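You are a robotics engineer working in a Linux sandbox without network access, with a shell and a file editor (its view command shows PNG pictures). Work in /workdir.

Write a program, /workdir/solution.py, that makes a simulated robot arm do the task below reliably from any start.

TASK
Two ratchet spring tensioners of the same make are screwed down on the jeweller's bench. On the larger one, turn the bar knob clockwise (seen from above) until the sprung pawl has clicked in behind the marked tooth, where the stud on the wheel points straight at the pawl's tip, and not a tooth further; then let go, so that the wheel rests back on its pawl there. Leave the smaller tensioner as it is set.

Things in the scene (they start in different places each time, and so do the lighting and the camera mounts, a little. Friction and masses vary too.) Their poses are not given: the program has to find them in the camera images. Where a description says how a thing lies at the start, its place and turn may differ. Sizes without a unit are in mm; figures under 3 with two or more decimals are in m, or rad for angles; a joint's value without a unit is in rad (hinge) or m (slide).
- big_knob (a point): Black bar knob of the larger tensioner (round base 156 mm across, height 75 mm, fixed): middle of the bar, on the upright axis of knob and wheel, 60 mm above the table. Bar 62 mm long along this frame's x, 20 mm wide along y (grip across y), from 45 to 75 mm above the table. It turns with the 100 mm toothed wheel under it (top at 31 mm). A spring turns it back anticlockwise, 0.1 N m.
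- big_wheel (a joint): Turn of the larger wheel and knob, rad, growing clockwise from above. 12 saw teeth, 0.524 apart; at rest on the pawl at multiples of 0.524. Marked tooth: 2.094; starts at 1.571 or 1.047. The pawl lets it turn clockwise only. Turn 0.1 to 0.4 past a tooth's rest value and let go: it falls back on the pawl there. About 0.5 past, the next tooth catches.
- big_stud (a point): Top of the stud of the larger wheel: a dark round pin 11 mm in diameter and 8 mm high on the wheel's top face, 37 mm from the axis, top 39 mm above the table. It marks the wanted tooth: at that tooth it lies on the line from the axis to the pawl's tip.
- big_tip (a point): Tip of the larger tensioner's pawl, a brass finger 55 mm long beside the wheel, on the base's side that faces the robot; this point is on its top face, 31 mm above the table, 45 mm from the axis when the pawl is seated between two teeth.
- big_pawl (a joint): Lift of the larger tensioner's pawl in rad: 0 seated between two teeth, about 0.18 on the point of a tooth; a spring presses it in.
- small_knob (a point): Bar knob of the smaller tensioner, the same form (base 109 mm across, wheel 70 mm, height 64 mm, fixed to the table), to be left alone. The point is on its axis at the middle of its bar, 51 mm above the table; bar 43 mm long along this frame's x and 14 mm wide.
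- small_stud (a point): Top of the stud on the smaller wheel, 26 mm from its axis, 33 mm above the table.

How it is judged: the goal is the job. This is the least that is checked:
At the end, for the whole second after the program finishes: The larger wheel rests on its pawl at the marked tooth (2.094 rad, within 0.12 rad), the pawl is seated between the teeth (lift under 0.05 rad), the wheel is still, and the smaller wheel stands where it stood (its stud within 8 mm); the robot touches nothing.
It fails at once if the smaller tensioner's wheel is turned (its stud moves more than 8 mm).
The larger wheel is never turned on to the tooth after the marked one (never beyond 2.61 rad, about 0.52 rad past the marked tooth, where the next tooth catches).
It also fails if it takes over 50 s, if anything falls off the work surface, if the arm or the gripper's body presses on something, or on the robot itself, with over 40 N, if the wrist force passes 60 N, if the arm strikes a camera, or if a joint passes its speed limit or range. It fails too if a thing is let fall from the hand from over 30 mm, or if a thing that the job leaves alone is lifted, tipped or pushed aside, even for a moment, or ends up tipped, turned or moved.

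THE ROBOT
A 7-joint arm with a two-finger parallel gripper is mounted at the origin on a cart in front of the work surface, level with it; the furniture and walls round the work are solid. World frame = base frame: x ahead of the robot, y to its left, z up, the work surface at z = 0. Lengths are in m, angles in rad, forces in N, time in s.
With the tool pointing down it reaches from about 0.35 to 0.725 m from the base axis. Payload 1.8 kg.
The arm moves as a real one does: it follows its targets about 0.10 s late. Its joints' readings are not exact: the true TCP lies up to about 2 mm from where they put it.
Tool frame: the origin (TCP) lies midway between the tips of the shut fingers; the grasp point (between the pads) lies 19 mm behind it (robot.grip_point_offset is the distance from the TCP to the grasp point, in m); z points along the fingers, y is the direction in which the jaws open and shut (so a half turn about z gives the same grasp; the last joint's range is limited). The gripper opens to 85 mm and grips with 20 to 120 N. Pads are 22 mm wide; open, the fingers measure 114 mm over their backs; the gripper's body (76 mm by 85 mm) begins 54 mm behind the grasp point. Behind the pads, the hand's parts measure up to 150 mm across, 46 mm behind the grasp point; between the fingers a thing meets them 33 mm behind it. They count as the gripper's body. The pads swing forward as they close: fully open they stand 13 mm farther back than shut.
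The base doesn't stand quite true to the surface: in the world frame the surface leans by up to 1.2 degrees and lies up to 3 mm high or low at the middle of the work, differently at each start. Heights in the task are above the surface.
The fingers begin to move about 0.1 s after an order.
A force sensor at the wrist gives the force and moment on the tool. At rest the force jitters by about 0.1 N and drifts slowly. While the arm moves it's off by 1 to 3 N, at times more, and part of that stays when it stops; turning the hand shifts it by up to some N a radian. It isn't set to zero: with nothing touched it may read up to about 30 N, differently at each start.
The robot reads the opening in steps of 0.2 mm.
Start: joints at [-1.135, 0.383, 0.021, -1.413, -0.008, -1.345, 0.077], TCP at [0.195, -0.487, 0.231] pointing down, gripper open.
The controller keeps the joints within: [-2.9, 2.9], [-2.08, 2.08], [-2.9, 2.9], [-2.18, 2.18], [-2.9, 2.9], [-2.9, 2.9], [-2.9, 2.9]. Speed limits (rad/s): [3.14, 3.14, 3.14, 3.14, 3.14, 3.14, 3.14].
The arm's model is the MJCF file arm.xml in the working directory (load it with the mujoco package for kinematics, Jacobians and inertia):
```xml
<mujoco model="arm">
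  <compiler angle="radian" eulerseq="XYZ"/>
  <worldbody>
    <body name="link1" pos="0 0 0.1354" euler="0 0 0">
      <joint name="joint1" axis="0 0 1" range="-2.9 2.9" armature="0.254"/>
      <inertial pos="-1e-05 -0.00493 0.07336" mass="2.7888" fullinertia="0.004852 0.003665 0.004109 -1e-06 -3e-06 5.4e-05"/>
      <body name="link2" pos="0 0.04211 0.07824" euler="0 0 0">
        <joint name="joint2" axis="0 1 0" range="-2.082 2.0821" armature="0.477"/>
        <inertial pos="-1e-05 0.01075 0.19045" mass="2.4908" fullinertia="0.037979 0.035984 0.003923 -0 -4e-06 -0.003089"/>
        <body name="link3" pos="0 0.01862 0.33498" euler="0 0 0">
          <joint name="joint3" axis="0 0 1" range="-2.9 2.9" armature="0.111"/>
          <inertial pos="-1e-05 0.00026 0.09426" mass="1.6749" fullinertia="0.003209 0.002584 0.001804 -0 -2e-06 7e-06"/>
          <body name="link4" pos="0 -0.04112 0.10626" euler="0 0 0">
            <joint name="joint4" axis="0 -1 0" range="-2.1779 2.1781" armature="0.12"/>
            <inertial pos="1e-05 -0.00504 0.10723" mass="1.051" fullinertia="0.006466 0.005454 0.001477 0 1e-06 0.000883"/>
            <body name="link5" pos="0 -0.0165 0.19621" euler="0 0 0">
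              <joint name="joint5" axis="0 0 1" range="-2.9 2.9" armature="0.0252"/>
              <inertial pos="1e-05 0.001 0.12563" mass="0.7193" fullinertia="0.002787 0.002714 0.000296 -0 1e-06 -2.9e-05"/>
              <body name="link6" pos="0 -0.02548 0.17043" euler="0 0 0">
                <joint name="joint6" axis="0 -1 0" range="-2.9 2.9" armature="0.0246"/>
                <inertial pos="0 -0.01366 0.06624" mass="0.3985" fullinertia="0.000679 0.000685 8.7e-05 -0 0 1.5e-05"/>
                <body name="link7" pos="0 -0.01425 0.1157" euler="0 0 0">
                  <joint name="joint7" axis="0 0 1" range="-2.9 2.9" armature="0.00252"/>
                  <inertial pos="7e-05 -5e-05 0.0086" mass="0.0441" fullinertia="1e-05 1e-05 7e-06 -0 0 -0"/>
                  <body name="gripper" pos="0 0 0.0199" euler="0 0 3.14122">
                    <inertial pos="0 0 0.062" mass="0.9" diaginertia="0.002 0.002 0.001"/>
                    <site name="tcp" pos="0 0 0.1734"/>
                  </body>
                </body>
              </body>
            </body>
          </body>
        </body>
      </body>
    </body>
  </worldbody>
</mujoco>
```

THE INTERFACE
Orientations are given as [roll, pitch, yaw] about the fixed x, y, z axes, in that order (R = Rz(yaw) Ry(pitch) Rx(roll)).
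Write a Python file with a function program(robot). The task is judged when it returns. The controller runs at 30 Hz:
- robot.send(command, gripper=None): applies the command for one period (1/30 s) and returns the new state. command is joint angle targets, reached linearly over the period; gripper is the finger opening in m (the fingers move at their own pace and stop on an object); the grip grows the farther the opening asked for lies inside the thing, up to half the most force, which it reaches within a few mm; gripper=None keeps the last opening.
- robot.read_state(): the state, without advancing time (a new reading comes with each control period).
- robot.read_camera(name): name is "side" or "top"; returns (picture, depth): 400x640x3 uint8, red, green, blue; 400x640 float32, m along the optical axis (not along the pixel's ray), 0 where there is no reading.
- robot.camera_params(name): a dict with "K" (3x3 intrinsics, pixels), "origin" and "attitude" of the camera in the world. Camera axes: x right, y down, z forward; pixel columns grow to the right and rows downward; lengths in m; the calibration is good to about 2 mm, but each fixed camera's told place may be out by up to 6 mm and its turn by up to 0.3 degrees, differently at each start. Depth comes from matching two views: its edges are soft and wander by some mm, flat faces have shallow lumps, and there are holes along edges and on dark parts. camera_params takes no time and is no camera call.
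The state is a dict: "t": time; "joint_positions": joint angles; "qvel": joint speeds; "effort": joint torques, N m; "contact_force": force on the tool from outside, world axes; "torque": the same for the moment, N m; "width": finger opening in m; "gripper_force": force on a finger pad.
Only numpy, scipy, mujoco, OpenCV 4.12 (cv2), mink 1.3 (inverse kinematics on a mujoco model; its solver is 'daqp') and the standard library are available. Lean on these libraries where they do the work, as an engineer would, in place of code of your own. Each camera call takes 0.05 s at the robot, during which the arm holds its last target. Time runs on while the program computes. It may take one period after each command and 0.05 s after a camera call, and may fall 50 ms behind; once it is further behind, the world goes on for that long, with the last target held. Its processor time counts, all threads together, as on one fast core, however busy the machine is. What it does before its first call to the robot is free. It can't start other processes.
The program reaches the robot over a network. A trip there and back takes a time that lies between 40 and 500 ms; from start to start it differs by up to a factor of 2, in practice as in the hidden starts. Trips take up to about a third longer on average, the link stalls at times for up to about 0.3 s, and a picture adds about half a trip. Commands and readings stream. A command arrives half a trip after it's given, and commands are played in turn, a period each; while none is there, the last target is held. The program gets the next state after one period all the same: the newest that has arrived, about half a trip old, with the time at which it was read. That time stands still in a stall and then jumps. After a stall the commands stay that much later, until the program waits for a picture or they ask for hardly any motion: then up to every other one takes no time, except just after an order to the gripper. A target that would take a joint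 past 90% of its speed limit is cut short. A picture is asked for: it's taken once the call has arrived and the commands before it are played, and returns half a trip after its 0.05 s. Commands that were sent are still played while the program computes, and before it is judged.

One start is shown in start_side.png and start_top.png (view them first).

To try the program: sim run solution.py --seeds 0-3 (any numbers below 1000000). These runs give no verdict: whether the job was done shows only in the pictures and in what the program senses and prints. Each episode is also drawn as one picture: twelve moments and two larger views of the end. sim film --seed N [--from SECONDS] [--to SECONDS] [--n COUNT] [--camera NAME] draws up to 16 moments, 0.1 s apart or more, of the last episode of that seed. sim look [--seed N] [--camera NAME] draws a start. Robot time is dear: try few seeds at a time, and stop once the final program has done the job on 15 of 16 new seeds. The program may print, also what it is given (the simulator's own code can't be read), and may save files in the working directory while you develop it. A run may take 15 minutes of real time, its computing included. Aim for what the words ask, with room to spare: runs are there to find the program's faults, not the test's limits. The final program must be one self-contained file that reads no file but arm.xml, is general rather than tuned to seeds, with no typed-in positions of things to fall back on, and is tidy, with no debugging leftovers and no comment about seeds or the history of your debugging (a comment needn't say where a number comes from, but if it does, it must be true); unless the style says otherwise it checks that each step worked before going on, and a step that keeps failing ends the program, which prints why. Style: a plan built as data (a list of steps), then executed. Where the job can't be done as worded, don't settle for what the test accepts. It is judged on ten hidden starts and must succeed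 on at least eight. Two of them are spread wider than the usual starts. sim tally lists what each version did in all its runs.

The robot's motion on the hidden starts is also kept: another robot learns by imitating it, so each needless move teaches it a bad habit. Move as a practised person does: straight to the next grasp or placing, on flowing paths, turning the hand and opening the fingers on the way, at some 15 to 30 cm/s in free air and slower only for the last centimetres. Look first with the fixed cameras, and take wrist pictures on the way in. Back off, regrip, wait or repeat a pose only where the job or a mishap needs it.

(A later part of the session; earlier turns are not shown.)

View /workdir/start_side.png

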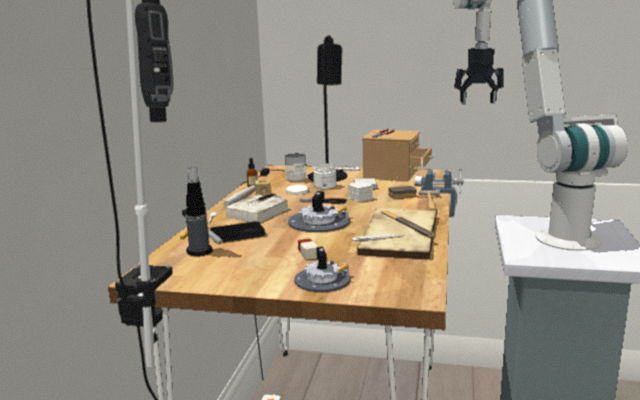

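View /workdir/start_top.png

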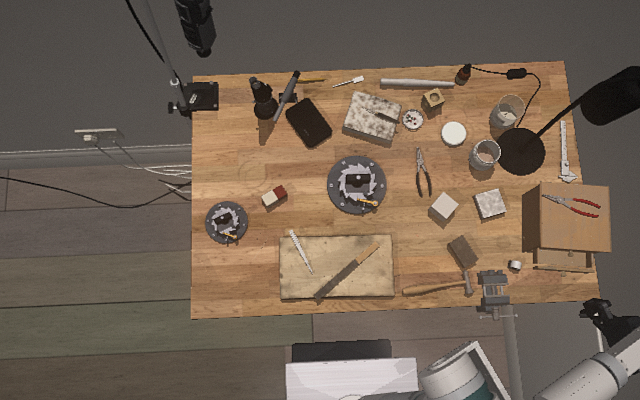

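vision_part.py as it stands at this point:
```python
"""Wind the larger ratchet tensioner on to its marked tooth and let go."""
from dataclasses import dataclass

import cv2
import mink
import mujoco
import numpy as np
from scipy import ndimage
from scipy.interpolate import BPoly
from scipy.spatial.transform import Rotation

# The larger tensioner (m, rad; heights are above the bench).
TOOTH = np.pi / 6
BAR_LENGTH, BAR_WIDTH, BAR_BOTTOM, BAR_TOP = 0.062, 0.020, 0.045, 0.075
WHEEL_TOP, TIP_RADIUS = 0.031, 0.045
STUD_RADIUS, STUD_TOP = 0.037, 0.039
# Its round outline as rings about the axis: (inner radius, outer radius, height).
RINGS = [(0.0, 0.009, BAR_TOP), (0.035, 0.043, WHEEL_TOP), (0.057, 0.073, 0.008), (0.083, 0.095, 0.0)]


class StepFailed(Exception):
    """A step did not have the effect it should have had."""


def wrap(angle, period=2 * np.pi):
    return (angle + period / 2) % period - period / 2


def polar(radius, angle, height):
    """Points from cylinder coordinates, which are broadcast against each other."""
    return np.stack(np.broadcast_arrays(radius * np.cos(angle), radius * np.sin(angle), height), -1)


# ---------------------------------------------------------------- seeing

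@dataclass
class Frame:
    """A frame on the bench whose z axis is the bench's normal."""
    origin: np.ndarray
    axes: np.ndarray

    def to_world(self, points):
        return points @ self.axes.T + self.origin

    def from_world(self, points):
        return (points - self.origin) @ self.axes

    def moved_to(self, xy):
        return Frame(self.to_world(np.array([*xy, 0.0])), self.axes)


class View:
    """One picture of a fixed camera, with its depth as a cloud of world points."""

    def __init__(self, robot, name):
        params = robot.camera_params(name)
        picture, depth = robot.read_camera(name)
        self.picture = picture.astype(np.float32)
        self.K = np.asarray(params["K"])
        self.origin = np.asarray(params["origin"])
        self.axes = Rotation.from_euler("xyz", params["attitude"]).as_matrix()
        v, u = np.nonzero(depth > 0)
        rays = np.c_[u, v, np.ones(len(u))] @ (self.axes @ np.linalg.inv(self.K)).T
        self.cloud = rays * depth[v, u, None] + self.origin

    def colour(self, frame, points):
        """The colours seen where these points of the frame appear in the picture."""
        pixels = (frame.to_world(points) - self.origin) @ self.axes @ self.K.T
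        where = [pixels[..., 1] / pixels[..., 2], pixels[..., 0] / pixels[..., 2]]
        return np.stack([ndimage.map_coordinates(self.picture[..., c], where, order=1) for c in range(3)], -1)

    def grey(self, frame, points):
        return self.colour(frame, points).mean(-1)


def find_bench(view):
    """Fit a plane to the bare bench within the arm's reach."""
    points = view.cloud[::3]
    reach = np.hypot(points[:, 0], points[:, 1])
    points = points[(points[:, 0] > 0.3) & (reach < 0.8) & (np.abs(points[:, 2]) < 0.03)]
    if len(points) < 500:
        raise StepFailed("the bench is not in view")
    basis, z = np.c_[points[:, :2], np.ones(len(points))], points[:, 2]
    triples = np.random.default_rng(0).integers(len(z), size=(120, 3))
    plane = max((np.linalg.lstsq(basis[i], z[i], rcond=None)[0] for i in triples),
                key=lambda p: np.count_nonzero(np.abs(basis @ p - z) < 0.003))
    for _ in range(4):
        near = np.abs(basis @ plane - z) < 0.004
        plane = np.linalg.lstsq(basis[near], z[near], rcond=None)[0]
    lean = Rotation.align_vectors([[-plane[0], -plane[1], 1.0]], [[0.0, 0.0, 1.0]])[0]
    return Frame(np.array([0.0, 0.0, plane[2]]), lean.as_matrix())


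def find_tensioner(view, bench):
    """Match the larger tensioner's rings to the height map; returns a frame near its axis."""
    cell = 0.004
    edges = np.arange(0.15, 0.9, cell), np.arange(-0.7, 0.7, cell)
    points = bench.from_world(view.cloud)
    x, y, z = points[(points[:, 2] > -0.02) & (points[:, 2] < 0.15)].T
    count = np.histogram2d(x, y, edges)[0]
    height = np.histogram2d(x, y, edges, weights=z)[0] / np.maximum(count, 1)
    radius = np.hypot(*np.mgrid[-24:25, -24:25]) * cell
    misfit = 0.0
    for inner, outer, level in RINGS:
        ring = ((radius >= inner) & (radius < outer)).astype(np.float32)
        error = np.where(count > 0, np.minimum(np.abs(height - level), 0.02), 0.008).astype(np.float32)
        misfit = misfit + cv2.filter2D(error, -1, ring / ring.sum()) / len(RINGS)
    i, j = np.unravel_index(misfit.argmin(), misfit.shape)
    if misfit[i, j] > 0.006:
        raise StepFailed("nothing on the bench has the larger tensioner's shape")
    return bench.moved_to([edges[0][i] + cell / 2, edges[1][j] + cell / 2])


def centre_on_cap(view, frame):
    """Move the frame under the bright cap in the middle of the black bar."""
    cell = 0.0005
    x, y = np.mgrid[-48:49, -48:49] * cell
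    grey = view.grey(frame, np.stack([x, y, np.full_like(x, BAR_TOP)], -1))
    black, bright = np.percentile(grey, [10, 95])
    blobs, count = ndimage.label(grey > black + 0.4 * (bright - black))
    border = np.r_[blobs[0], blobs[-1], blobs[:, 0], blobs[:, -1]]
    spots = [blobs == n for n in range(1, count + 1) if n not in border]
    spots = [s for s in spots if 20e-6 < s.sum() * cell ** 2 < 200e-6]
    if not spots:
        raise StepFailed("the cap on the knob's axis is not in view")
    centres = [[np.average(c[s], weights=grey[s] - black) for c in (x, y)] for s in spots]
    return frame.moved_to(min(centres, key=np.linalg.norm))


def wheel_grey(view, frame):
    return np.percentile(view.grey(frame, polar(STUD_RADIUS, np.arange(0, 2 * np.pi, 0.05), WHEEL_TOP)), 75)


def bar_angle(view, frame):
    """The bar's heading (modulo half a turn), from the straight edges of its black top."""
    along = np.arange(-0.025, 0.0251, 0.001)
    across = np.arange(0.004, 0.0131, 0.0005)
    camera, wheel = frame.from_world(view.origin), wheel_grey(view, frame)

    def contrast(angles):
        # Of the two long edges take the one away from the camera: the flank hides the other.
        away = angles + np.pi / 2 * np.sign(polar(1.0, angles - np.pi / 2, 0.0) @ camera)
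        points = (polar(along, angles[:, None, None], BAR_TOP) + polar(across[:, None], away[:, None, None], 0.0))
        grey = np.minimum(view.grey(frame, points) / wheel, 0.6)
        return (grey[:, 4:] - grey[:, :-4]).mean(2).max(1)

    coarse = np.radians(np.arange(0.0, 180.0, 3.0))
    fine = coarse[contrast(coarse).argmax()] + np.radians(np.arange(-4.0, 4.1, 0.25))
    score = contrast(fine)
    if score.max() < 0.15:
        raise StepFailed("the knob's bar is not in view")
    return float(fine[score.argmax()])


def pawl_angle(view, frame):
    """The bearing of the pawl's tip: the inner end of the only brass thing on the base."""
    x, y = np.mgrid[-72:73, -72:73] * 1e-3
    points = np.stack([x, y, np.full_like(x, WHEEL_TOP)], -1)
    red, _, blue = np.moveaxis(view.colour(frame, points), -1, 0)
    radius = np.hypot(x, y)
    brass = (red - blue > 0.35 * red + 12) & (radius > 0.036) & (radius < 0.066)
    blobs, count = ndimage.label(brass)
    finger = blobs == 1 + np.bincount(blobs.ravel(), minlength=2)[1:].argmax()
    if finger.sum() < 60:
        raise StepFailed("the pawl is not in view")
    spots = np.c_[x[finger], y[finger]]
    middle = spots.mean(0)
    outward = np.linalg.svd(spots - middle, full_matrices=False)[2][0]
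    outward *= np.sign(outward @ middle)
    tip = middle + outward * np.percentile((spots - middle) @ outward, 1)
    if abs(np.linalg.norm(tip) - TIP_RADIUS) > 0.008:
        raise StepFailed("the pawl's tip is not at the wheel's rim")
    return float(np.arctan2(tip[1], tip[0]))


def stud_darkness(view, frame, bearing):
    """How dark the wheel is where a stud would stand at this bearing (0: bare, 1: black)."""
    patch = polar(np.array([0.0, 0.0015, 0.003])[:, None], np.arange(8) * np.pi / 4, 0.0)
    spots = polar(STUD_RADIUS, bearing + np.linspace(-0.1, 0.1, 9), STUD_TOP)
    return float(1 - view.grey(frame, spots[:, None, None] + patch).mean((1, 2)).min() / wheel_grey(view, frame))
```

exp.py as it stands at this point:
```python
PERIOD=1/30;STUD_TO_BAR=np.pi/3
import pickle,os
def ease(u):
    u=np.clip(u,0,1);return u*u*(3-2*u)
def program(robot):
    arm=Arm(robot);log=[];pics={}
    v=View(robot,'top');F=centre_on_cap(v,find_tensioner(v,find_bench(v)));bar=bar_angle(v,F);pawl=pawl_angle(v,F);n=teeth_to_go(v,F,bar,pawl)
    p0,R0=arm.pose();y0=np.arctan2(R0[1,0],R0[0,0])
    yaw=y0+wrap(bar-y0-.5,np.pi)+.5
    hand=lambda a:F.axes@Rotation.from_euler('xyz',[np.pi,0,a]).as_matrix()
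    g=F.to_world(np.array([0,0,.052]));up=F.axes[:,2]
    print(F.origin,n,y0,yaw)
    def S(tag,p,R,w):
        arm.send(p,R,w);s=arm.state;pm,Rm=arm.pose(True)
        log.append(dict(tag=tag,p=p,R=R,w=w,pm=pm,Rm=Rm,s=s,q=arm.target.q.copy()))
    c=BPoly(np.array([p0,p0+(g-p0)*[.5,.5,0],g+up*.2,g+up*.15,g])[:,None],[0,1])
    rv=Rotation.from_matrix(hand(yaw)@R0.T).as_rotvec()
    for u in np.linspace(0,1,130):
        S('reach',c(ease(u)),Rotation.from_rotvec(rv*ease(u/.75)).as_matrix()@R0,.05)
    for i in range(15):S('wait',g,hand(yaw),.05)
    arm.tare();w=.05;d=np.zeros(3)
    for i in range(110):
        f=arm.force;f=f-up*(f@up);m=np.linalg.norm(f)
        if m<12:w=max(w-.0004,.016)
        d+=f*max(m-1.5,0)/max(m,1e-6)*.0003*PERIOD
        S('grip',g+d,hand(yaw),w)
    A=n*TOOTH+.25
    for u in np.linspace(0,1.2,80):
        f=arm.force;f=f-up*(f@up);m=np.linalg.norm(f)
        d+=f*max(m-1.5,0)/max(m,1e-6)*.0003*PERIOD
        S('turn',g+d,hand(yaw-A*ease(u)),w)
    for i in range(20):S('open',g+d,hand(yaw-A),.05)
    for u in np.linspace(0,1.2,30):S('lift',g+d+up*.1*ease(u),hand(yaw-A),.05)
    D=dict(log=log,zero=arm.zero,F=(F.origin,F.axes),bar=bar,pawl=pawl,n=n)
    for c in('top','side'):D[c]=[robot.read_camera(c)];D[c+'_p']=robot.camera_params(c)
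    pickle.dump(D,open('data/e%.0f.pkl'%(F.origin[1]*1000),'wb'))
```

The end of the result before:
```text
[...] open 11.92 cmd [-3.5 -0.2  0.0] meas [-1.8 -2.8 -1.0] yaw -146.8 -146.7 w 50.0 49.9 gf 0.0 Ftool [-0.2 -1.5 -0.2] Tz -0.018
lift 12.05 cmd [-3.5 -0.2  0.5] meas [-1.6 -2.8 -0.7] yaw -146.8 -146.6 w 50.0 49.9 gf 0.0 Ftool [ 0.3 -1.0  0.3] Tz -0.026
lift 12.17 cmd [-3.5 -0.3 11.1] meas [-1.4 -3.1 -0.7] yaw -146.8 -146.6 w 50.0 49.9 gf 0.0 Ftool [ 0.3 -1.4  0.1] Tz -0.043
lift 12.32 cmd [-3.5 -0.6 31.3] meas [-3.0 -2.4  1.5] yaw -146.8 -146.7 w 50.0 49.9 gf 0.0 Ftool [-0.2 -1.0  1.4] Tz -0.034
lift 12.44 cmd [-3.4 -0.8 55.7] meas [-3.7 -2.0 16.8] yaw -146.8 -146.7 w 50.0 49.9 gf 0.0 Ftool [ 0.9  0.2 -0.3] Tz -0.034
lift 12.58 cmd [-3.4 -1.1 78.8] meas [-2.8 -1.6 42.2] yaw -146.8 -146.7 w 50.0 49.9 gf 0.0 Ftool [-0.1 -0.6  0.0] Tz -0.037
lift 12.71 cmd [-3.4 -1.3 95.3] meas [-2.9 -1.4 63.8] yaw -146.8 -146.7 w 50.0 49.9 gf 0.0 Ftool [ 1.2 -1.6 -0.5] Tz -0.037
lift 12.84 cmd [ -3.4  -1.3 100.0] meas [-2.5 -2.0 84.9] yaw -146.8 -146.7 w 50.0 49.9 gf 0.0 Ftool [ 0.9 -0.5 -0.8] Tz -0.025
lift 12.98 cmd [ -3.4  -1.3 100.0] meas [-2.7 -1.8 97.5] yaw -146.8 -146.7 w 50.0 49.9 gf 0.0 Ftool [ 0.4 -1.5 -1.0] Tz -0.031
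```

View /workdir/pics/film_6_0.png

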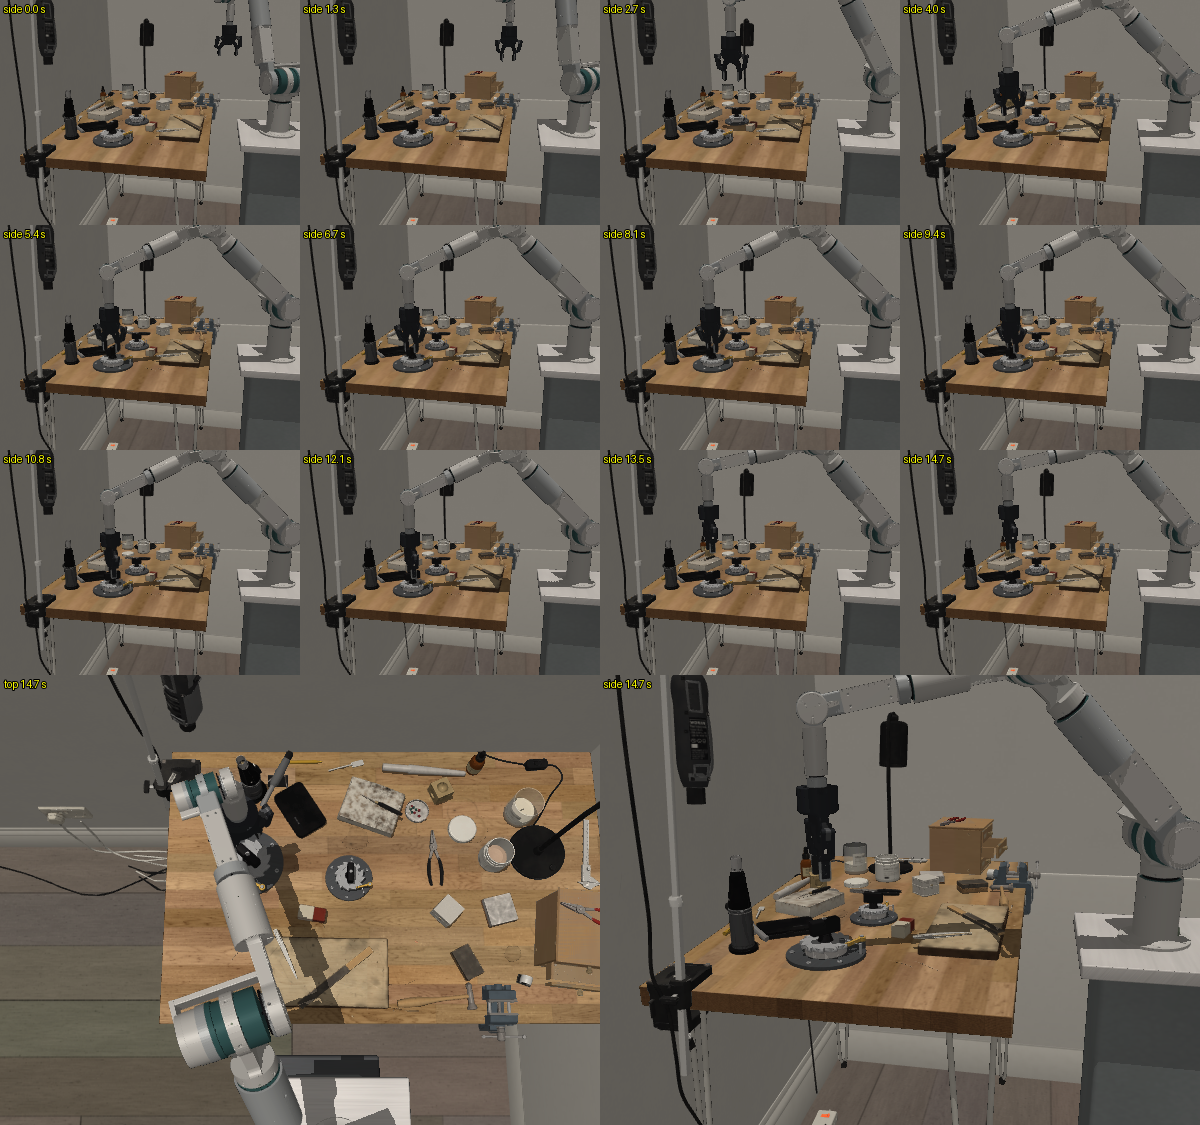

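```bash
cd /workdir; cat > off3.py <<'E'
import pickle,glob
from vision_part import *
class R:
    def __init__(s,d,i):s.d=d;s.i=i
    def camera_params(s,n):return s.d[n+'_p']
    def read_camera(s,n):return s.d[n][s.i]
rows=[]
for f0,f in [('c0_877','e194'),('c1_876','e-71')]:
    row=[]
    e=pickle.load(open(f'data/{f}.pkl','rb'));F=Frame(*e['F'])
    for ff,c in((f0,'side'),(f,'side'),(f,'top')):
        d=pickle.load(open(f'data/{ff}.pkl','rb'));v=View(R(d,0),c)
        pr=lambda P:(lambda q:q[:2]/q[2])((F.to_world(P)-v.origin)@v.axes@v.K.T)
        u,w=pr(np.array([0,0,.04])).astype(int)
        im=cv2.resize(d[c][0][0][w-32:w+32,u-32:u+32,::-1],None,fx=8,fy=8,interpolation=cv2.INTER_CUBIC)
        for P in [np.array([0,0,.075])]+[polar(.037,e['pawl']+k*TOOTH,.039) for k in(-1,0,1,2)]:
            cv2.circle(im,tuple(((pr(P)-[u-32,w-32]+.5)*8).astype(int)),3,(0,0,255),-1)
        row.append(im)
    rows.append(np.hstack(row))
cv2.imwrite('pics/a.png',np.vstack(rows))
E
python off3.py
```

View /workdir/pics/a.png

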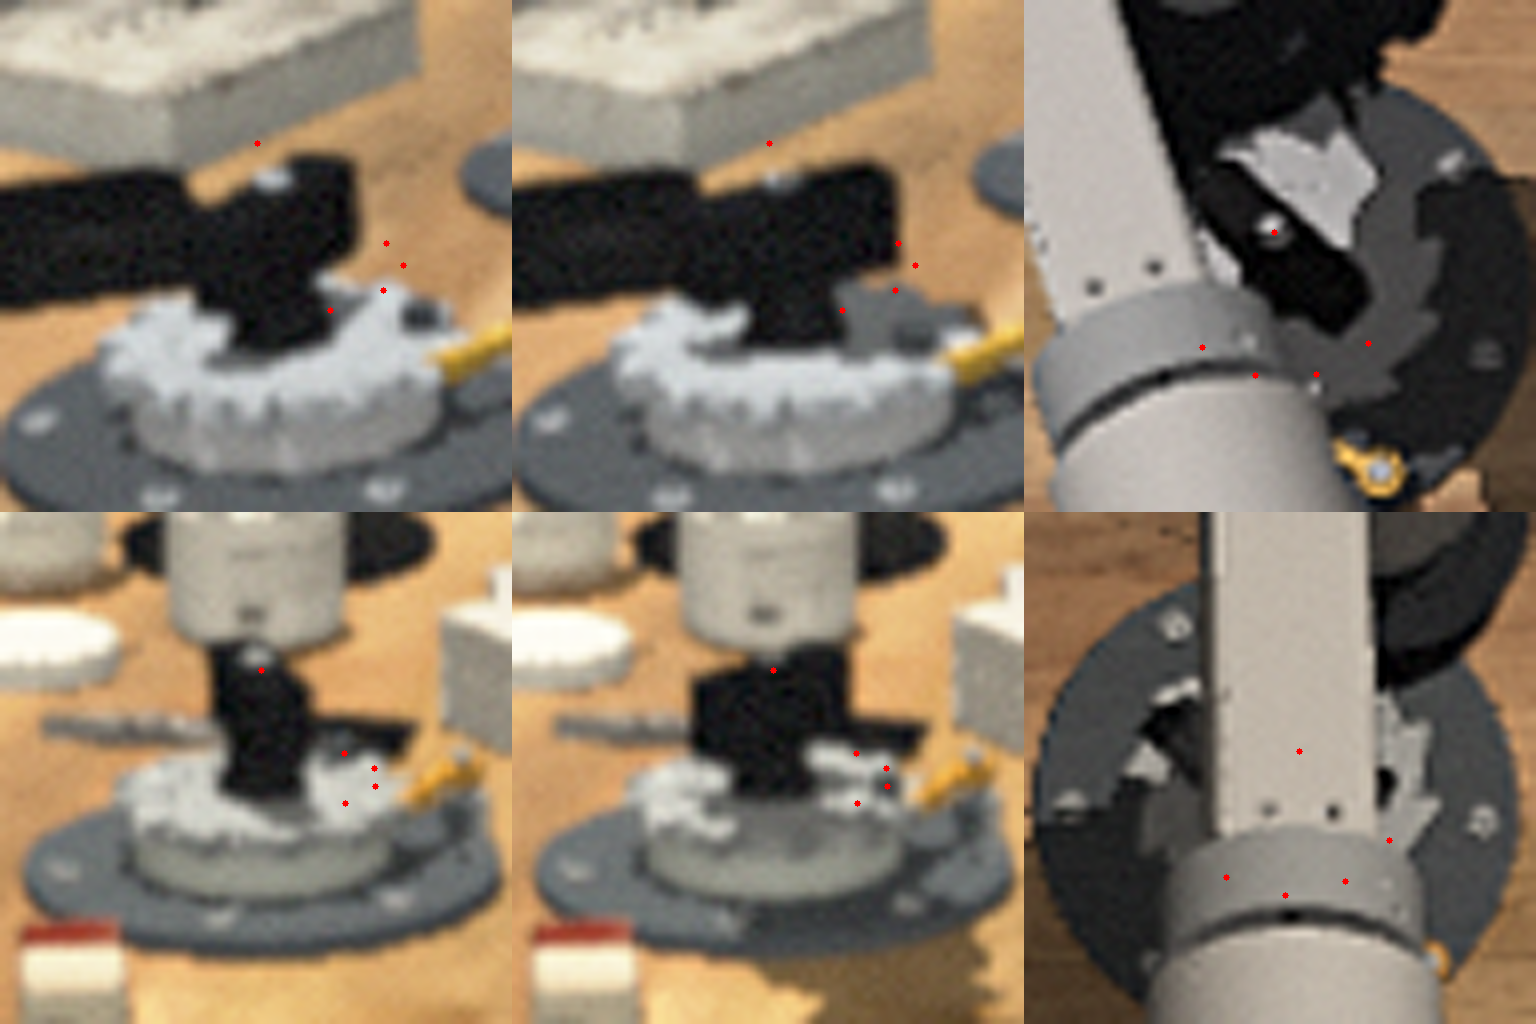

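```bash
cd /workdir; python - <<'E'
s=open('vision_part.py').read()
s=s.replace('''"""Wind the larger ratchet tensioner on to its marked tooth and let go."""
from dataclasses import dataclass
''','''"""Wind the larger ratchet tensioner on to its marked tooth and let go.

The top camera gives the knob's axis, the bar's heading and the number of teeth between the stud
and the pawl. From these a list of steps is built and executed, and a last look checks the result.
"""
from dataclasses import dataclass, replace
''')
s=s.replace("BAR_LENGTH, BAR_WIDTH, BAR_BOTTOM, BAR_TOP = 0.062, 0.020, 0.045, 0.075","BAR_WIDTH, BAR_TOP = 0.020, 0.075")
s=s.replace('''STUD_RADIUS, STUD_TOP = 0.037, 0.039
''','''STUD_RADIUS, STUD_TOP = 0.037, 0.039
STUD_TO_BAR = np.pi / 3  # anticlockwise from the stud to the bar's nearer end
''')
s=s.replace('''(0.083, 0.095, 0.0)]
''','''(0.083, 0.095, 0.0)]

# How the job is done.
PERIOD = 1 / 30
GRIP_HEIGHT = 0.053  # of the fingertips: well down the bar, clear above the stud
CLEAR_HEIGHT = 0.15  # of the fingertips once withdrawn
OPEN, SHUT = 0.060, BAR_WIDTH - 0.004
PAST_TOOTH = 0.25  # midway between the wanted click and the next
SPEED, SLOW_SPEED, ACCELERATION = 0.28, 0.07, 0.6
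TURN_SPEED = 0.9
WRIST_RANGE = 2.7
FREE_FORCE, HOLD_FORCE = 20.0, 45.0  # most force allowed in free air and on the knob
ATTEMPTS = 3
''')
s=s.replace('''def polar(''','''def ease(u):
    u = np.clip(u, 0.0, 1.0)
    return u * u * (3 - 2 * u)


def bearing(vector):
    return float(np.arctan2(vector[1], vector[0]))


def polar(''')
s=s.replace("return float(np.arctan2(tip[1], tip[0]))","return bearing(tip)")
s=s.replace('''    blobs, count = ndimage.label(brass)''','''    blobs = ndimage.label(brass)[0]''')
s=s.replace("points = (polar(along, angles[:, None, None], BAR_TOP) + polar(across[:, None], away[:, None, None], 0.0))","points = polar(along, angles[:, None, None], BAR_TOP) + polar(across[:, None], away[:, None, None], 0.0)")
s=s[:s.index('def stud_darkness')]
s+='''def stud_shows(view, frame, angle):
    """Whether the wheel is dark where a stud at this bearing would stand."""
    patch = polar(np.array([0.0, 0.0015, 0.003])[:, None], np.arange(8) * np.pi / 4, 0.0)
    spots = polar(STUD_RADIUS, angle + np.linspace(-0.1, 0.1, 9), STUD_TOP)
    return view.grey(frame, spots[:, None, None] + patch).mean((1, 2)).min() < 0.65 * wheel_grey(view, frame)


@dataclass
class Tensioner:
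    frame: Frame  # on the knob's axis
    bar: float  # heading of the bar
    pawl: float  # bearing of the pawl's tip
    teeth: int  # still to go to the marked one
    camera: np.ndarray  # where it was seen from


def survey(view):
    """Find the larger tensioner and read how it is set."""
    frame = centre_on_cap(view, find_tensioner(view, find_bench(view)))
    bar, pawl = bar_angle(view, frame), pawl_angle(view, frame)
    dark = [n for n in (0, 1, 2) if stud_shows(view, frame, pawl + n * TOOTH)]
    if not dark:
        raise StepFailed("the stud is not in view")
    # The bar's shadow can be as dark as the stud; the stud's place beside the bar tells them apart.
    teeth = min(dark, key=lambda n: abs(wrap(pawl + n * TOOTH + STUD_TO_BAR - bar, np.pi)))
    return Tensioner(frame, bar, pawl, teeth, view.origin)


def read_again(view, before):
    """Read the setting after a turn; the bar and the stud must tell the same."""
    bar = bar_angle(view, before.frame)
    turned = wrap(before.bar - bar - TOOTH, np.pi) + TOOTH
    if abs(wrap(turned, TOOTH)) > 0.12:
        raise StepFailed("the wheel does not rest on its pawl")
    teeth = before.teeth - round(turned / TOOTH)
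    if not stud_shows(view, before.frame, before.pawl + teeth * TOOTH):
        raise StepFailed("the stud is not where the bar's heading puts it")
    return replace(before, bar=bar, teeth=teeth)


def look(robot, read, *args):
    """Read a top picture, taking another if it can't be read."""
    for attempts_left in reversed(range(ATTEMPTS)):
        try:
            return read(View(robot, "top"), *args)
        except StepFailed:
            if not attempts_left:
                raise


# ---------------------------------------------------------------- moving

class Arm:
    """Streams poses of the downward-pointing hand to the robot, one per period."""

    def __init__(self, robot):
        model = mujoco.MjModel.from_xml_path("arm.xml")
        self.target, self.sensed = mink.Configuration(model), mink.Configuration(model)
        self.tool = mink.FrameTask("tcp", "site", position_cost=1.0, orientation_cost=0.3)
        self.elbow = mink.PostureTask(model, cost=[0, 0, 0.02, 0, 0, 0, 0])
        self.limits = [mink.ConfigurationLimit(model)]
        self.robot = robot
        self.state = robot.read_state()
        self.target.update(self.state["joint_positions"])
        self.elbow.set_target_from_configuration(self.target)
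        self.force_zero = self.state["contact_force"]

    @staticmethod
    def _pose(configuration):
        pose = configuration.get_transform_frame_to_world("tcp", "site")
        return pose.translation(), Rotation.from_matrix(pose.rotation().as_matrix())

    def commanded(self):
        return self._pose(self.target)

    def measured(self):
        self.sensed.update(self.state["joint_positions"])
        return self._pose(self.sensed)

    def send(self, position, attitude, opening=None, max_force=np.inf):
        self.tool.set_target(mink.SE3.from_rotation_and_translation(
            mink.SO3.from_matrix(attitude.as_matrix()), position))
        for _ in range(3):
            velocity = mink.solve_ik(self.target, [self.tool, self.elbow], PERIOD, "daqp", 1e-5, limits=self.limits)
            self.target.integrate_inplace(velocity, PERIOD)
        self.state = self.robot.send(self.target.q, gripper=opening)
        if np.linalg.norm(self.commanded()[0] - position) > 0.005:
            raise StepFailed("the path is out of the arm's reach")
        force = np.linalg.norm(self.state["contact_force"] - self.force_zero)
        if force > max_force:
            raise StepFailed(f"the hand met a force of {force:.0f} N")

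    def give_way(self, attitude, opening=None):
        """Send a pose that follows the knob's sideways pull, so the hand centres itself on it."""
        position = self.commanded()[0]
        position[:2] += 0.12 * (self.measured()[0] - position)[:2]
        self.send(position, attitude, opening, HOLD_FORCE)

    def wait_for(self, condition, keep, failure, timeout=2.0):
        """Call keep(), which takes a period, until the condition holds."""
        for _ in range(round(timeout / PERIOD)):
            if condition():
                return
            keep()
        raise StepFailed(failure)


def yaw_of(attitude):
    return bearing(attitude.apply([1.0, 0.0, 0.0]))


def hand_attitude(frame, yaw):
    """Fingers down along the knob's axis, jaws across a bar of this heading."""
    return Rotation.from_matrix(frame.axes) * Rotation.from_euler("xyz", [np.pi, 0.0, yaw])


def timed_curve(controls, slow_end=0.0):
    """Points of a Bezier curve, one per period, slow over its last `slow_end` metres."""
    points = BPoly(np.array(controls)[:, None], [0, 1])(np.linspace(0, 1, 500))
    steps = np.linalg.norm(np.diff(points, axis=0), axis=1)
    done = np.cumsum(steps) - steps / 2
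    left = steps.sum() - done
    speed = np.minimum.reduce([np.full_like(done, SPEED),
                               np.sqrt(2 * ACCELERATION * np.minimum(done, left)),
                               np.sqrt(SLOW_SPEED ** 2 + ACCELERATION * np.maximum(left - slow_end, 0.0))
                               if slow_end else np.full_like(done, SPEED)])
    times = np.r_[0.0, np.cumsum(steps / speed)]
    ticks = np.arange(-2 * PERIOD, times[-1] + 4 * PERIOD, PERIOD)
    path = np.stack([np.interp(ticks, times, axis) for axis in points.T], -1)
    return ndimage.uniform_filter1d(path, 5, axis=0, mode="nearest")


def reach(arm, frame, yaw):
    """Sweep over the bench and down astride the bar, turning the hand on the way."""
    start, attitude = arm.commanded()
    goal = frame.to_world(np.array([0.0, 0.0, GRIP_HEIGHT]))
    rise = frame.axes[:, 2] * max(start[2] - goal[2], CLEAR_HEIGHT - GRIP_HEIGHT)
    path = timed_curve([start, (start + goal + rise) / 2, goal + rise, goal + 0.8 * rise, goal], slow_end=0.02)
    spin = yaw - yaw_of(attitude)
    lean = (hand_attitude(frame, yaw - spin) * attitude.inv()).as_rotvec()
    for position, share in zip(path, ease(np.linspace(0, 1, len(path)) / 0.75)):
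        turned = Rotation.from_rotvec(share * lean) * attitude * Rotation.from_euler("z", -share * spin)
        arm.send(position, turned, OPEN, FREE_FORCE)


def holds_bar(arm):
    return abs(arm.state["width"] - BAR_WIDTH) < 0.003 and arm.state["gripper_force"] > 15.0


def grip(arm):
    """Close on the bar, gently at the end."""
    attitude = arm.commanded()[1]
    for left in np.linspace(1, 0, round(0.7 / PERIOD)):
        arm.give_way(attitude, SHUT + (OPEN - SHUT) * left ** 1.5)
    arm.wait_for(lambda: holds_bar(arm), lambda: arm.give_way(attitude), "the fingers did not close on the bar")


def turn(arm, frame, yaw, angle):
    """Turn the knob clockwise through the angle."""
    for share in ease(np.linspace(0, 1, round((0.3 + angle / TURN_SPEED) / PERIOD))):
        arm.give_way(hand_attitude(frame, yaw - share * angle))
        if not holds_bar(arm):
            raise StepFailed("the bar slipped in the fingers")
    end = hand_attitude(frame, yaw - angle)
    arm.wait_for(lambda: abs(wrap(yaw_of(arm.measured()[1]) - yaw_of(end))) < 0.08,
                 lambda: arm.give_way(end), "the knob did not turn all the way")


def let_go(arm):
    """Open the fingers; the spring puts the wheel back on its pawl."""
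    position, attitude = arm.commanded()
    arm.wait_for(lambda: arm.state["width"] > BAR_WIDTH + 0.008,
                 lambda: arm.send(position, attitude, OPEN), "the fingers did not open")


def withdraw(arm, frame, goal):
    """Rise off the knob and curve away to the goal."""
    start, attitude = arm.commanded()
    rise = frame.axes[:, 2] * max(goal[2] - start[2], 0.0)
    for position in timed_curve([start, start + 0.6 * rise, start + rise, goal]):
        arm.send(position, attitude, OPEN)


# ---------------------------------------------------------------- the plan

def grip_yaw(arm, tensioner, angle):
    """Of the ways to straddle the bar, the nearest that leaves the last joint room for the turn."""
    position, attitude = arm.commanded()
    now = yaw_of(attitude)
    wrist = arm.target.q[-1] + bearing(tensioner.frame.origin) - bearing(position)
    spins = wrap(tensioner.bar - now, np.pi) + np.pi * np.array([-1, 0, 1])
    return now + min((s for s in spins if -WRIST_RANGE < wrist - s < WRIST_RANGE - angle), key=abs)


def clear_place(tensioner):
    """A place back toward the arm's start at which the forearm no longer hides the wheel."""
    forearm_height, clearance = 0.55, 0.13
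    knob = tensioner.frame.origin
    sight = knob + (tensioner.camera - knob) * forearm_height / tensioner.camera[2]
    aside = min(bearing(sight) - clearance / np.hypot(*sight[:2]), bearing(knob) - 0.12)
    return polar(np.hypot(*knob[:2]) - 0.02, aside, knob[2] + CLEAR_HEIGHT)


def make_plan(arm, tensioner):
    """The steps that wind the knob, and those that leave it: (action, arguments) each."""
    frame = tensioner.frame
    angle = tensioner.teeth * TOOTH + PAST_TOOTH
    yaw = grip_yaw(arm, tensioner, angle)
    wind = [(reach, dict(frame=frame, yaw=yaw)),
            (grip, {}),
            (turn, dict(frame=frame, yaw=yaw, angle=angle))]
    leave = [(let_go, {}),
             (withdraw, dict(frame=frame, goal=clear_place(tensioner)))]
    return wind, leave


def execute(arm, steps):
    for action, arguments in steps:
        action(arm, **arguments)


def set_tensioner(robot):
    arm = Arm(robot)
    tensioner = look(robot, survey)
    for _ in range(ATTEMPTS):
        if tensioner.teeth <= 0:
            break
        print(f"Teeth to go: {tensioner.teeth}.")
        wind, leave = make_plan(arm, tensioner)
        try:
            execute(arm, wind)
        except StepFailed as failure:
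            print(f"Letting go for a new look: {failure}.")
        execute(arm, leave)
        tensioner = look(robot, read_again, tensioner)
    if tensioner.teeth:
        raise StepFailed(f"the wheel stands {'short of' if tensioner.teeth > 0 else 'past'} the marked tooth")


def program(robot):
    try:
        set_tensioner(robot)
    except StepFailed as failure:
        print(f"Stopped: {failure}.")
    else:
        print("Done: the wheel rests on its pawl at the marked tooth.")
'''
s=s.replace('''    speed = np.minimum.reduce([np.full_like(done, SPEED),
                               np.sqrt(2 * ACCELERATION * np.minimum(done, left)),
                               np.sqrt(SLOW_SPEED ** 2 + ACCELERATION * np.maximum(left - slow_end, 0.0))
                               if slow_end else np.full_like(done, SPEED)])
''','''    speed = np.minimum(SPEED, np.sqrt(2 * ACCELERATION * np.minimum(done, left)))
    if slow_end:
        speed = np.minimum(speed, np.sqrt(SLOW_SPEED ** 2 + ACCELERATION * np.maximum(left - slow_end, 0.0)))
''')
open('solution.py','w').write(s)
E
cat > fake.py <<'E'
from solution import *
import time
class Fk:
    def __init__(s):s.q=np.array([-1.135,0.383,0.021,-1.413,-0.008,-1.345,0.077]);s.Q=[s.q];s.w=.085
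    def read_state(s):return dict(joint_positions=s.Q[max(-8,-len(s.Q))],contact_force=np.zeros(3),width=max(s.w,.019),gripper_force=50*(s.w<.018))
    def send(s,q,gripper=None):
        s.Q.append(q.copy());s.w=gripper or s.w;return s.read_state()
for xy in[(.45,0),(.5,-.22),(.57,-.1),(.66,.23),(.5,.35),(.69,.23),(.725,0),(.70,.27)]:
  out=[]
  for bar in np.radians([0,45,70,100,135]):
    r=Fk();a=Arm(r);T=Tensioner(Frame(np.array([*xy,.005]),Rotation.from_euler('y',-.02).as_matrix()),bar,0,2,np.array([.26,.06,1.35]))
    w,l=make_plan(a,T);t=time.process_time()
    try:execute(a,w+l)
    except StepFailed as e:print(xy,e,len(r.Q))
    Q=np.array(r.Q);out.append((len(Q)/30,abs(np.diff(Q,axis=0)).max()*30,abs(Q[:,6]).max(),abs(Q[:,3]).min(),(time.process_time()-t)/len(Q)*1e3))
  print(xy,clear_place(T).round(2),np.max(out,0).round(2))
E
python fake.py
```

```text
(0.45, 0) [ 0.41 -0.12  0.16] [7.13 1.14 2.18 1.41 0.4 ]
(0.5, -0.22) [ 0.44 -0.28  0.16] [6.5  1.19 2.35 1.41 0.43]
(0.57, -0.1) [ 0.52 -0.2   0.16] [7.03 1.14 2.59 1.41 0.41]
(0.66, 0.23) [0.68 0.04 0.16] [8.37 1.14 2.49 0.94 0.39]
(0.5, 0.35) [0.57 0.14 0.16] [8.6  1.14 1.99 1.33 0.39]
(0.69, 0.23) [0.71 0.04 0.16] [8.43 1.14 2.47 0.78 0.4 ]
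(0.725, 0) [ 0.69 -0.14  0.16] [7.77 1.14 2.14 0.79 0.39]
(0.7, 0.27) [0.73 0.08 0.16] [8.6  1.14 2.51 0.63 0.39]
```

```bash
cd /workdir; cat > wrap.py <<'E'

_p=program
def program(robot):
    import pickle
    class W:
        log=[];pics=[]
        def __getattr__(s,n):return getattr(robot,n)
        def send(s,q,gripper=None):
            st=robot.send(q,gripper=gripper);s.log.append((np.array(q),gripper,st));return st
        def read_camera(s,n):
            r=robot.read_camera(n);s.pics.append(r);return r
    w=W();_p(w);pp=robot.camera_params('top');name='data/r%.0f.pkl'%(pp['origin'][0]*1e5);print(name)
    pickle.dump(dict(log=w.log,top=w.pics,top_p=pp),open(name,'wb'))
E
cat solution.py wrap.py > dev.py; sim run dev.py --seeds 4-7
cat > an.py <<'E'
import pickle,glob,sys
from solution import *
class R:
    def __init__(s,d,i):s.d=d;s.i=i
    def camera_params(s,n):return s.d[n+'_p']
    def read_camera(s,n):return s.d[n][s.i]
m=mujoco.MjModel.from_xml_path('arm.xml');C=mink.Configuration(m)
def fk(q):C.update(q);return Arm._pose(C)
cols=[]
for f in sys.argv[1:]:
    d=pickle.load(open(f,'rb'));v=View(R(d,0),'top');T=survey(v);v2=View(R(d,-1),'top');b2=bar_angle(v2,T.frame)
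    L=d['log'];held=[l for l in L if l[2]['gripper_force']>15]
    ys=[yaw_of(fk(l[2]['joint_positions'])[1]) for l in held]
    P=np.array([fk(l[0])[0] for l in L]);sp=np.linalg.norm(np.diff(P,axis=0),axis=1)*30
    print(f,T.frame.origin.round(3),'n',T.teeth,'rel %.1f'%np.degrees(wrap(T.bar-T.pawl-T.teeth*TOOTH,np.pi)),'rest err %.3f'%wrap(T.bar-b2-T.teeth*TOOTH,np.pi),'past %.3f'%(wrap(ys[0]-ys[-1])-T.teeth*TOOTH),'off',((fk(held[0][2]['joint_positions'])[0]-T.frame.origin)*1e3).round(1),((fk(held[-1][2]['joint_positions'])[0]-T.frame.origin)*1e3).round(1),'vmax %.2f'%sp.max(),'t0 %.2f'%L[0][2]['t'],'held %.1f-%.1f'%(held[0][2]['t'],held[-1][2]['t']),len(d['top']))
    X,Y=np.mgrid[.11:-.11:380j,.11:-.11:380j]
    cols.append(np.vstack([a.colour(T.frame,np.stack([X,Y,0*X+.035],-1))[...,::-1] for a in(v,v2)]).astype('u1'))
cv2.imwrite('pics/a.png',np.hstack(cols))
E
python an.py data/r*.pkl
```

View /workdir/pics/a.png

```text
seed 4: ran (10.47 s, 0.05 s of it while the program computed)
  peaks (forces smoothed over 0.04 s; joint_speed as a share of its limit): {'wrist_N': 6.36, 'joint_speed': 0.32}
  printed:
    Teeth to go: 1.
    Done: the wheel rests on its pawl at the marked tooth.
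    data/r27856.pkl
seed 5: ran (9.0 s, 0.05 s of it while the program computed)
  peaks (forces smoothed over 0.04 s; joint_speed as a share of its limit): {'wrist_N': 6.64, 'joint_speed': 0.32}
  printed:
    Teeth to go: 1.
    Done: the wheel rests on its pawl at the marked tooth.
    data/r23767.pkl
seed 6: ran (10.75 s)
  peaks (forces smoothed over 0.04 s; joint_speed as a share of its limit): {'wrist_N': 10.24, 'joint_speed': 0.37}
  printed:
    Teeth to go: 2.
    Done: the wheel rests on its pawl at the marked tooth.
    data/r26458.pkl
seed 7: ran (9.36 s, 0.05 s of it while the program computed)
  peaks (forces smoothed over 0.04 s; joint_speed as a share of its limit): {'wrist_N': 11.5, 'joint_speed': 0.38}
  printed:
    Teeth to go: 2.
    Done: the wheel rests on its pawl at the marked tooth.
    data/r24927.pkl
seed 4 drawn, picture: /workdir/pics/film_10_4.png
seed 5 drawn, picture: /workdir/pics/film_10_5.png
seed 6 drawn, picture: /workdir/pics/film_10_6.png
seed 7 drawn, picture: /workdir/pics/film_10_7.png
4 run
data/r23767.pkl [ 0.606 -0.066 -0.008] n 1 rel 62.3 rest err -0.004 past 0.234 off [ 1.5 -0.3 53.3] [ 0.3 -0.  53.3] vmax 0.28 t0 0.12 held 4.5-6.0 2
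data/r24927.pkl [ 0.581 -0.083  0.004] n 2 rel 61.6 rest err -0.022 past 0.232 off [-1.2 -0.9 53.3] [-2.  -1.  53.2] vmax 0.28 t0 0.21 held 4.3-6.4 2
data/r26458.pkl [0.57  0.193 0.002] n 2 rel 61.1 rest err -0.022 past 0.237 off [ 0.4  0.7 52.9] [-2.2  1.8 52.9] vmax 0.28 t0 0.17 held 5.2-7.5 2
data/r27856.pkl [ 0.554  0.272 -0.004] n 1 rel 61.9 rest err -0.100 past 0.239 off [ 3.4 -1.2 53.4] [ 2.3 -0.1 53.5] vmax 0.28 t0 0.28 held 5.5-7.2 2
```

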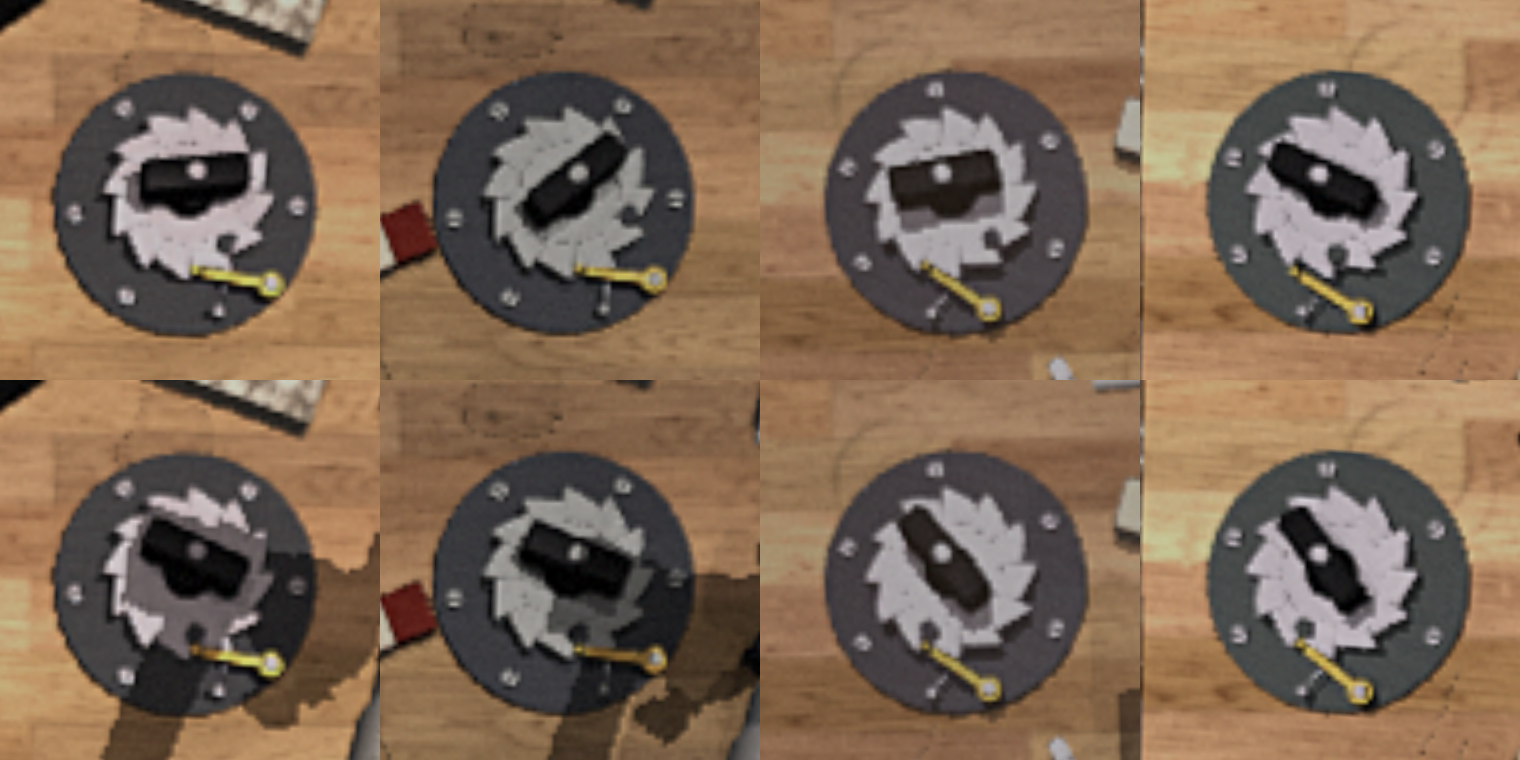

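```bash
cd /workdir; python - <<'E'
s=open('solution.py').read()
a=s.index('def bar_angle');b=s.index('def pawl_angle')
s=s[:a]+'''def bar_angle(view, frame):
    """The bar's heading (modulo half a turn), from the two long edges of its black outline."""
    along = np.arange(-0.025, 0.0251, 0.0015)
    across = np.arange(0.005, 0.0131, 0.0005)[:, None]
    camera, wheel = frame.from_world(view.origin), wheel_grey(view, frame)

    def edge_contrast(angles, outward):
        # A flank that faces the camera shows, so there the outline is the bar's lower edge.
        height = np.where(polar(1.0, outward, 0.0) @ camera > 0, BAR_BOTTOM, BAR_TOP)
        edge = polar(along, angles, height) + polar(BAR_WIDTH / 2, outward, 0.0)
        behind = edge + (edge - camera) * ((height - WHEEL_TOP) / (camera[2] - height))[..., None]
        clear_of_hub = np.linalg.norm(behind[..., :2], axis=-1) > HUB_RADIUS
        points = polar(along, angles, height) + polar(across, outward, 0.0)
        grey = np.minimum(view.grey(frame, points) / wheel, 0.6)
        return ((grey[:, 4:] - grey[:, :-4]) * clear_of_hub).sum(2) / clear_of_hub.sum(2)

    def contrast(angles):
        angles = angles[:, None, None]
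        return np.mean([edge_contrast(angles, angles + side) for side in (-np.pi / 2, np.pi / 2)], 0).max(1)

    coarse = np.radians(np.arange(0.0, 180.0, 3.0))
    fine = coarse[contrast(coarse).argmax()] + np.radians(np.arange(-4.0, 4.1, 0.25))
    score = contrast(fine)
    if score.max() < 0.1:
        raise StepFailed("the knob's bar is not in view")
    return float(fine[score.argmax()])


'''+s[b:]
s=s.replace("BAR_WIDTH, BAR_TOP = 0.020, 0.075","BAR_WIDTH, BAR_BOTTOM, BAR_TOP = 0.020, 0.045, 0.075\nHUB_RADIUS = 0.016  # of the round neck under the bar, with a margin")
open('sol2.py','w').write(s)
E
cat > off4.py <<'E'
import pickle,glob
import solution as A, sol2 as B
from solution import *
class R:
    def __init__(s,d,i):s.d=d;s.i=i
    def camera_params(s,n):return s.d[n+'_p']
    def read_camera(s,n):return s.d[n][s.i]
for f in sorted(glob.glob('data/[cr]*.pkl')):
    d=pickle.load(open(f,'rb'));v=View(R(d,0),'top');T=survey(v)
    th=np.arange(720)*np.pi/360;g=v.grey(T.frame,polar(np.array([.044,.046,.048])[:,None],th,WHEEL_TOP)).mean(0);ph=np.angle((g*np.exp(12j*th)).sum())/12
    print(f,[np.degrees([wrap(M.bar_angle(View(R(d,i),'top'),T.frame)-ph,TOOTH) for i in(0,-1)]).round(1) for M in(A,B)],round(np.degrees(wrap(T.pawl-ph,TOOTH)),1))
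E
python off4.py
```

```text
data/c0_877.pkl [array([11., 11.]), array([11., 11.])] 9.8
data/c1_876.pkl [array([11.4, 11.4]), array([11.1, 11.1])] 8.6
data/c2_881.pkl [array([10.6, 10.9]), array([11.9, 11.9])] 8.5
data/c3_875.pkl [array([11.4, 11.4]), array([10.9, 10.9])] 9.0
data/r23767.pkl [array([11.3, 11.6]), array([11.3, 11.6])] 9.0
data/r24927.pkl [array([11.2, 12.5]), array([10.7, 12.5])] 9.6
data/r26458.pkl [array([11.6, 12.9]), array([11.6, 12.1])] 10.5
data/r27856.pkl [array([ 11.5, -12.7]), array([11.8, 12. ])] 9.7
```

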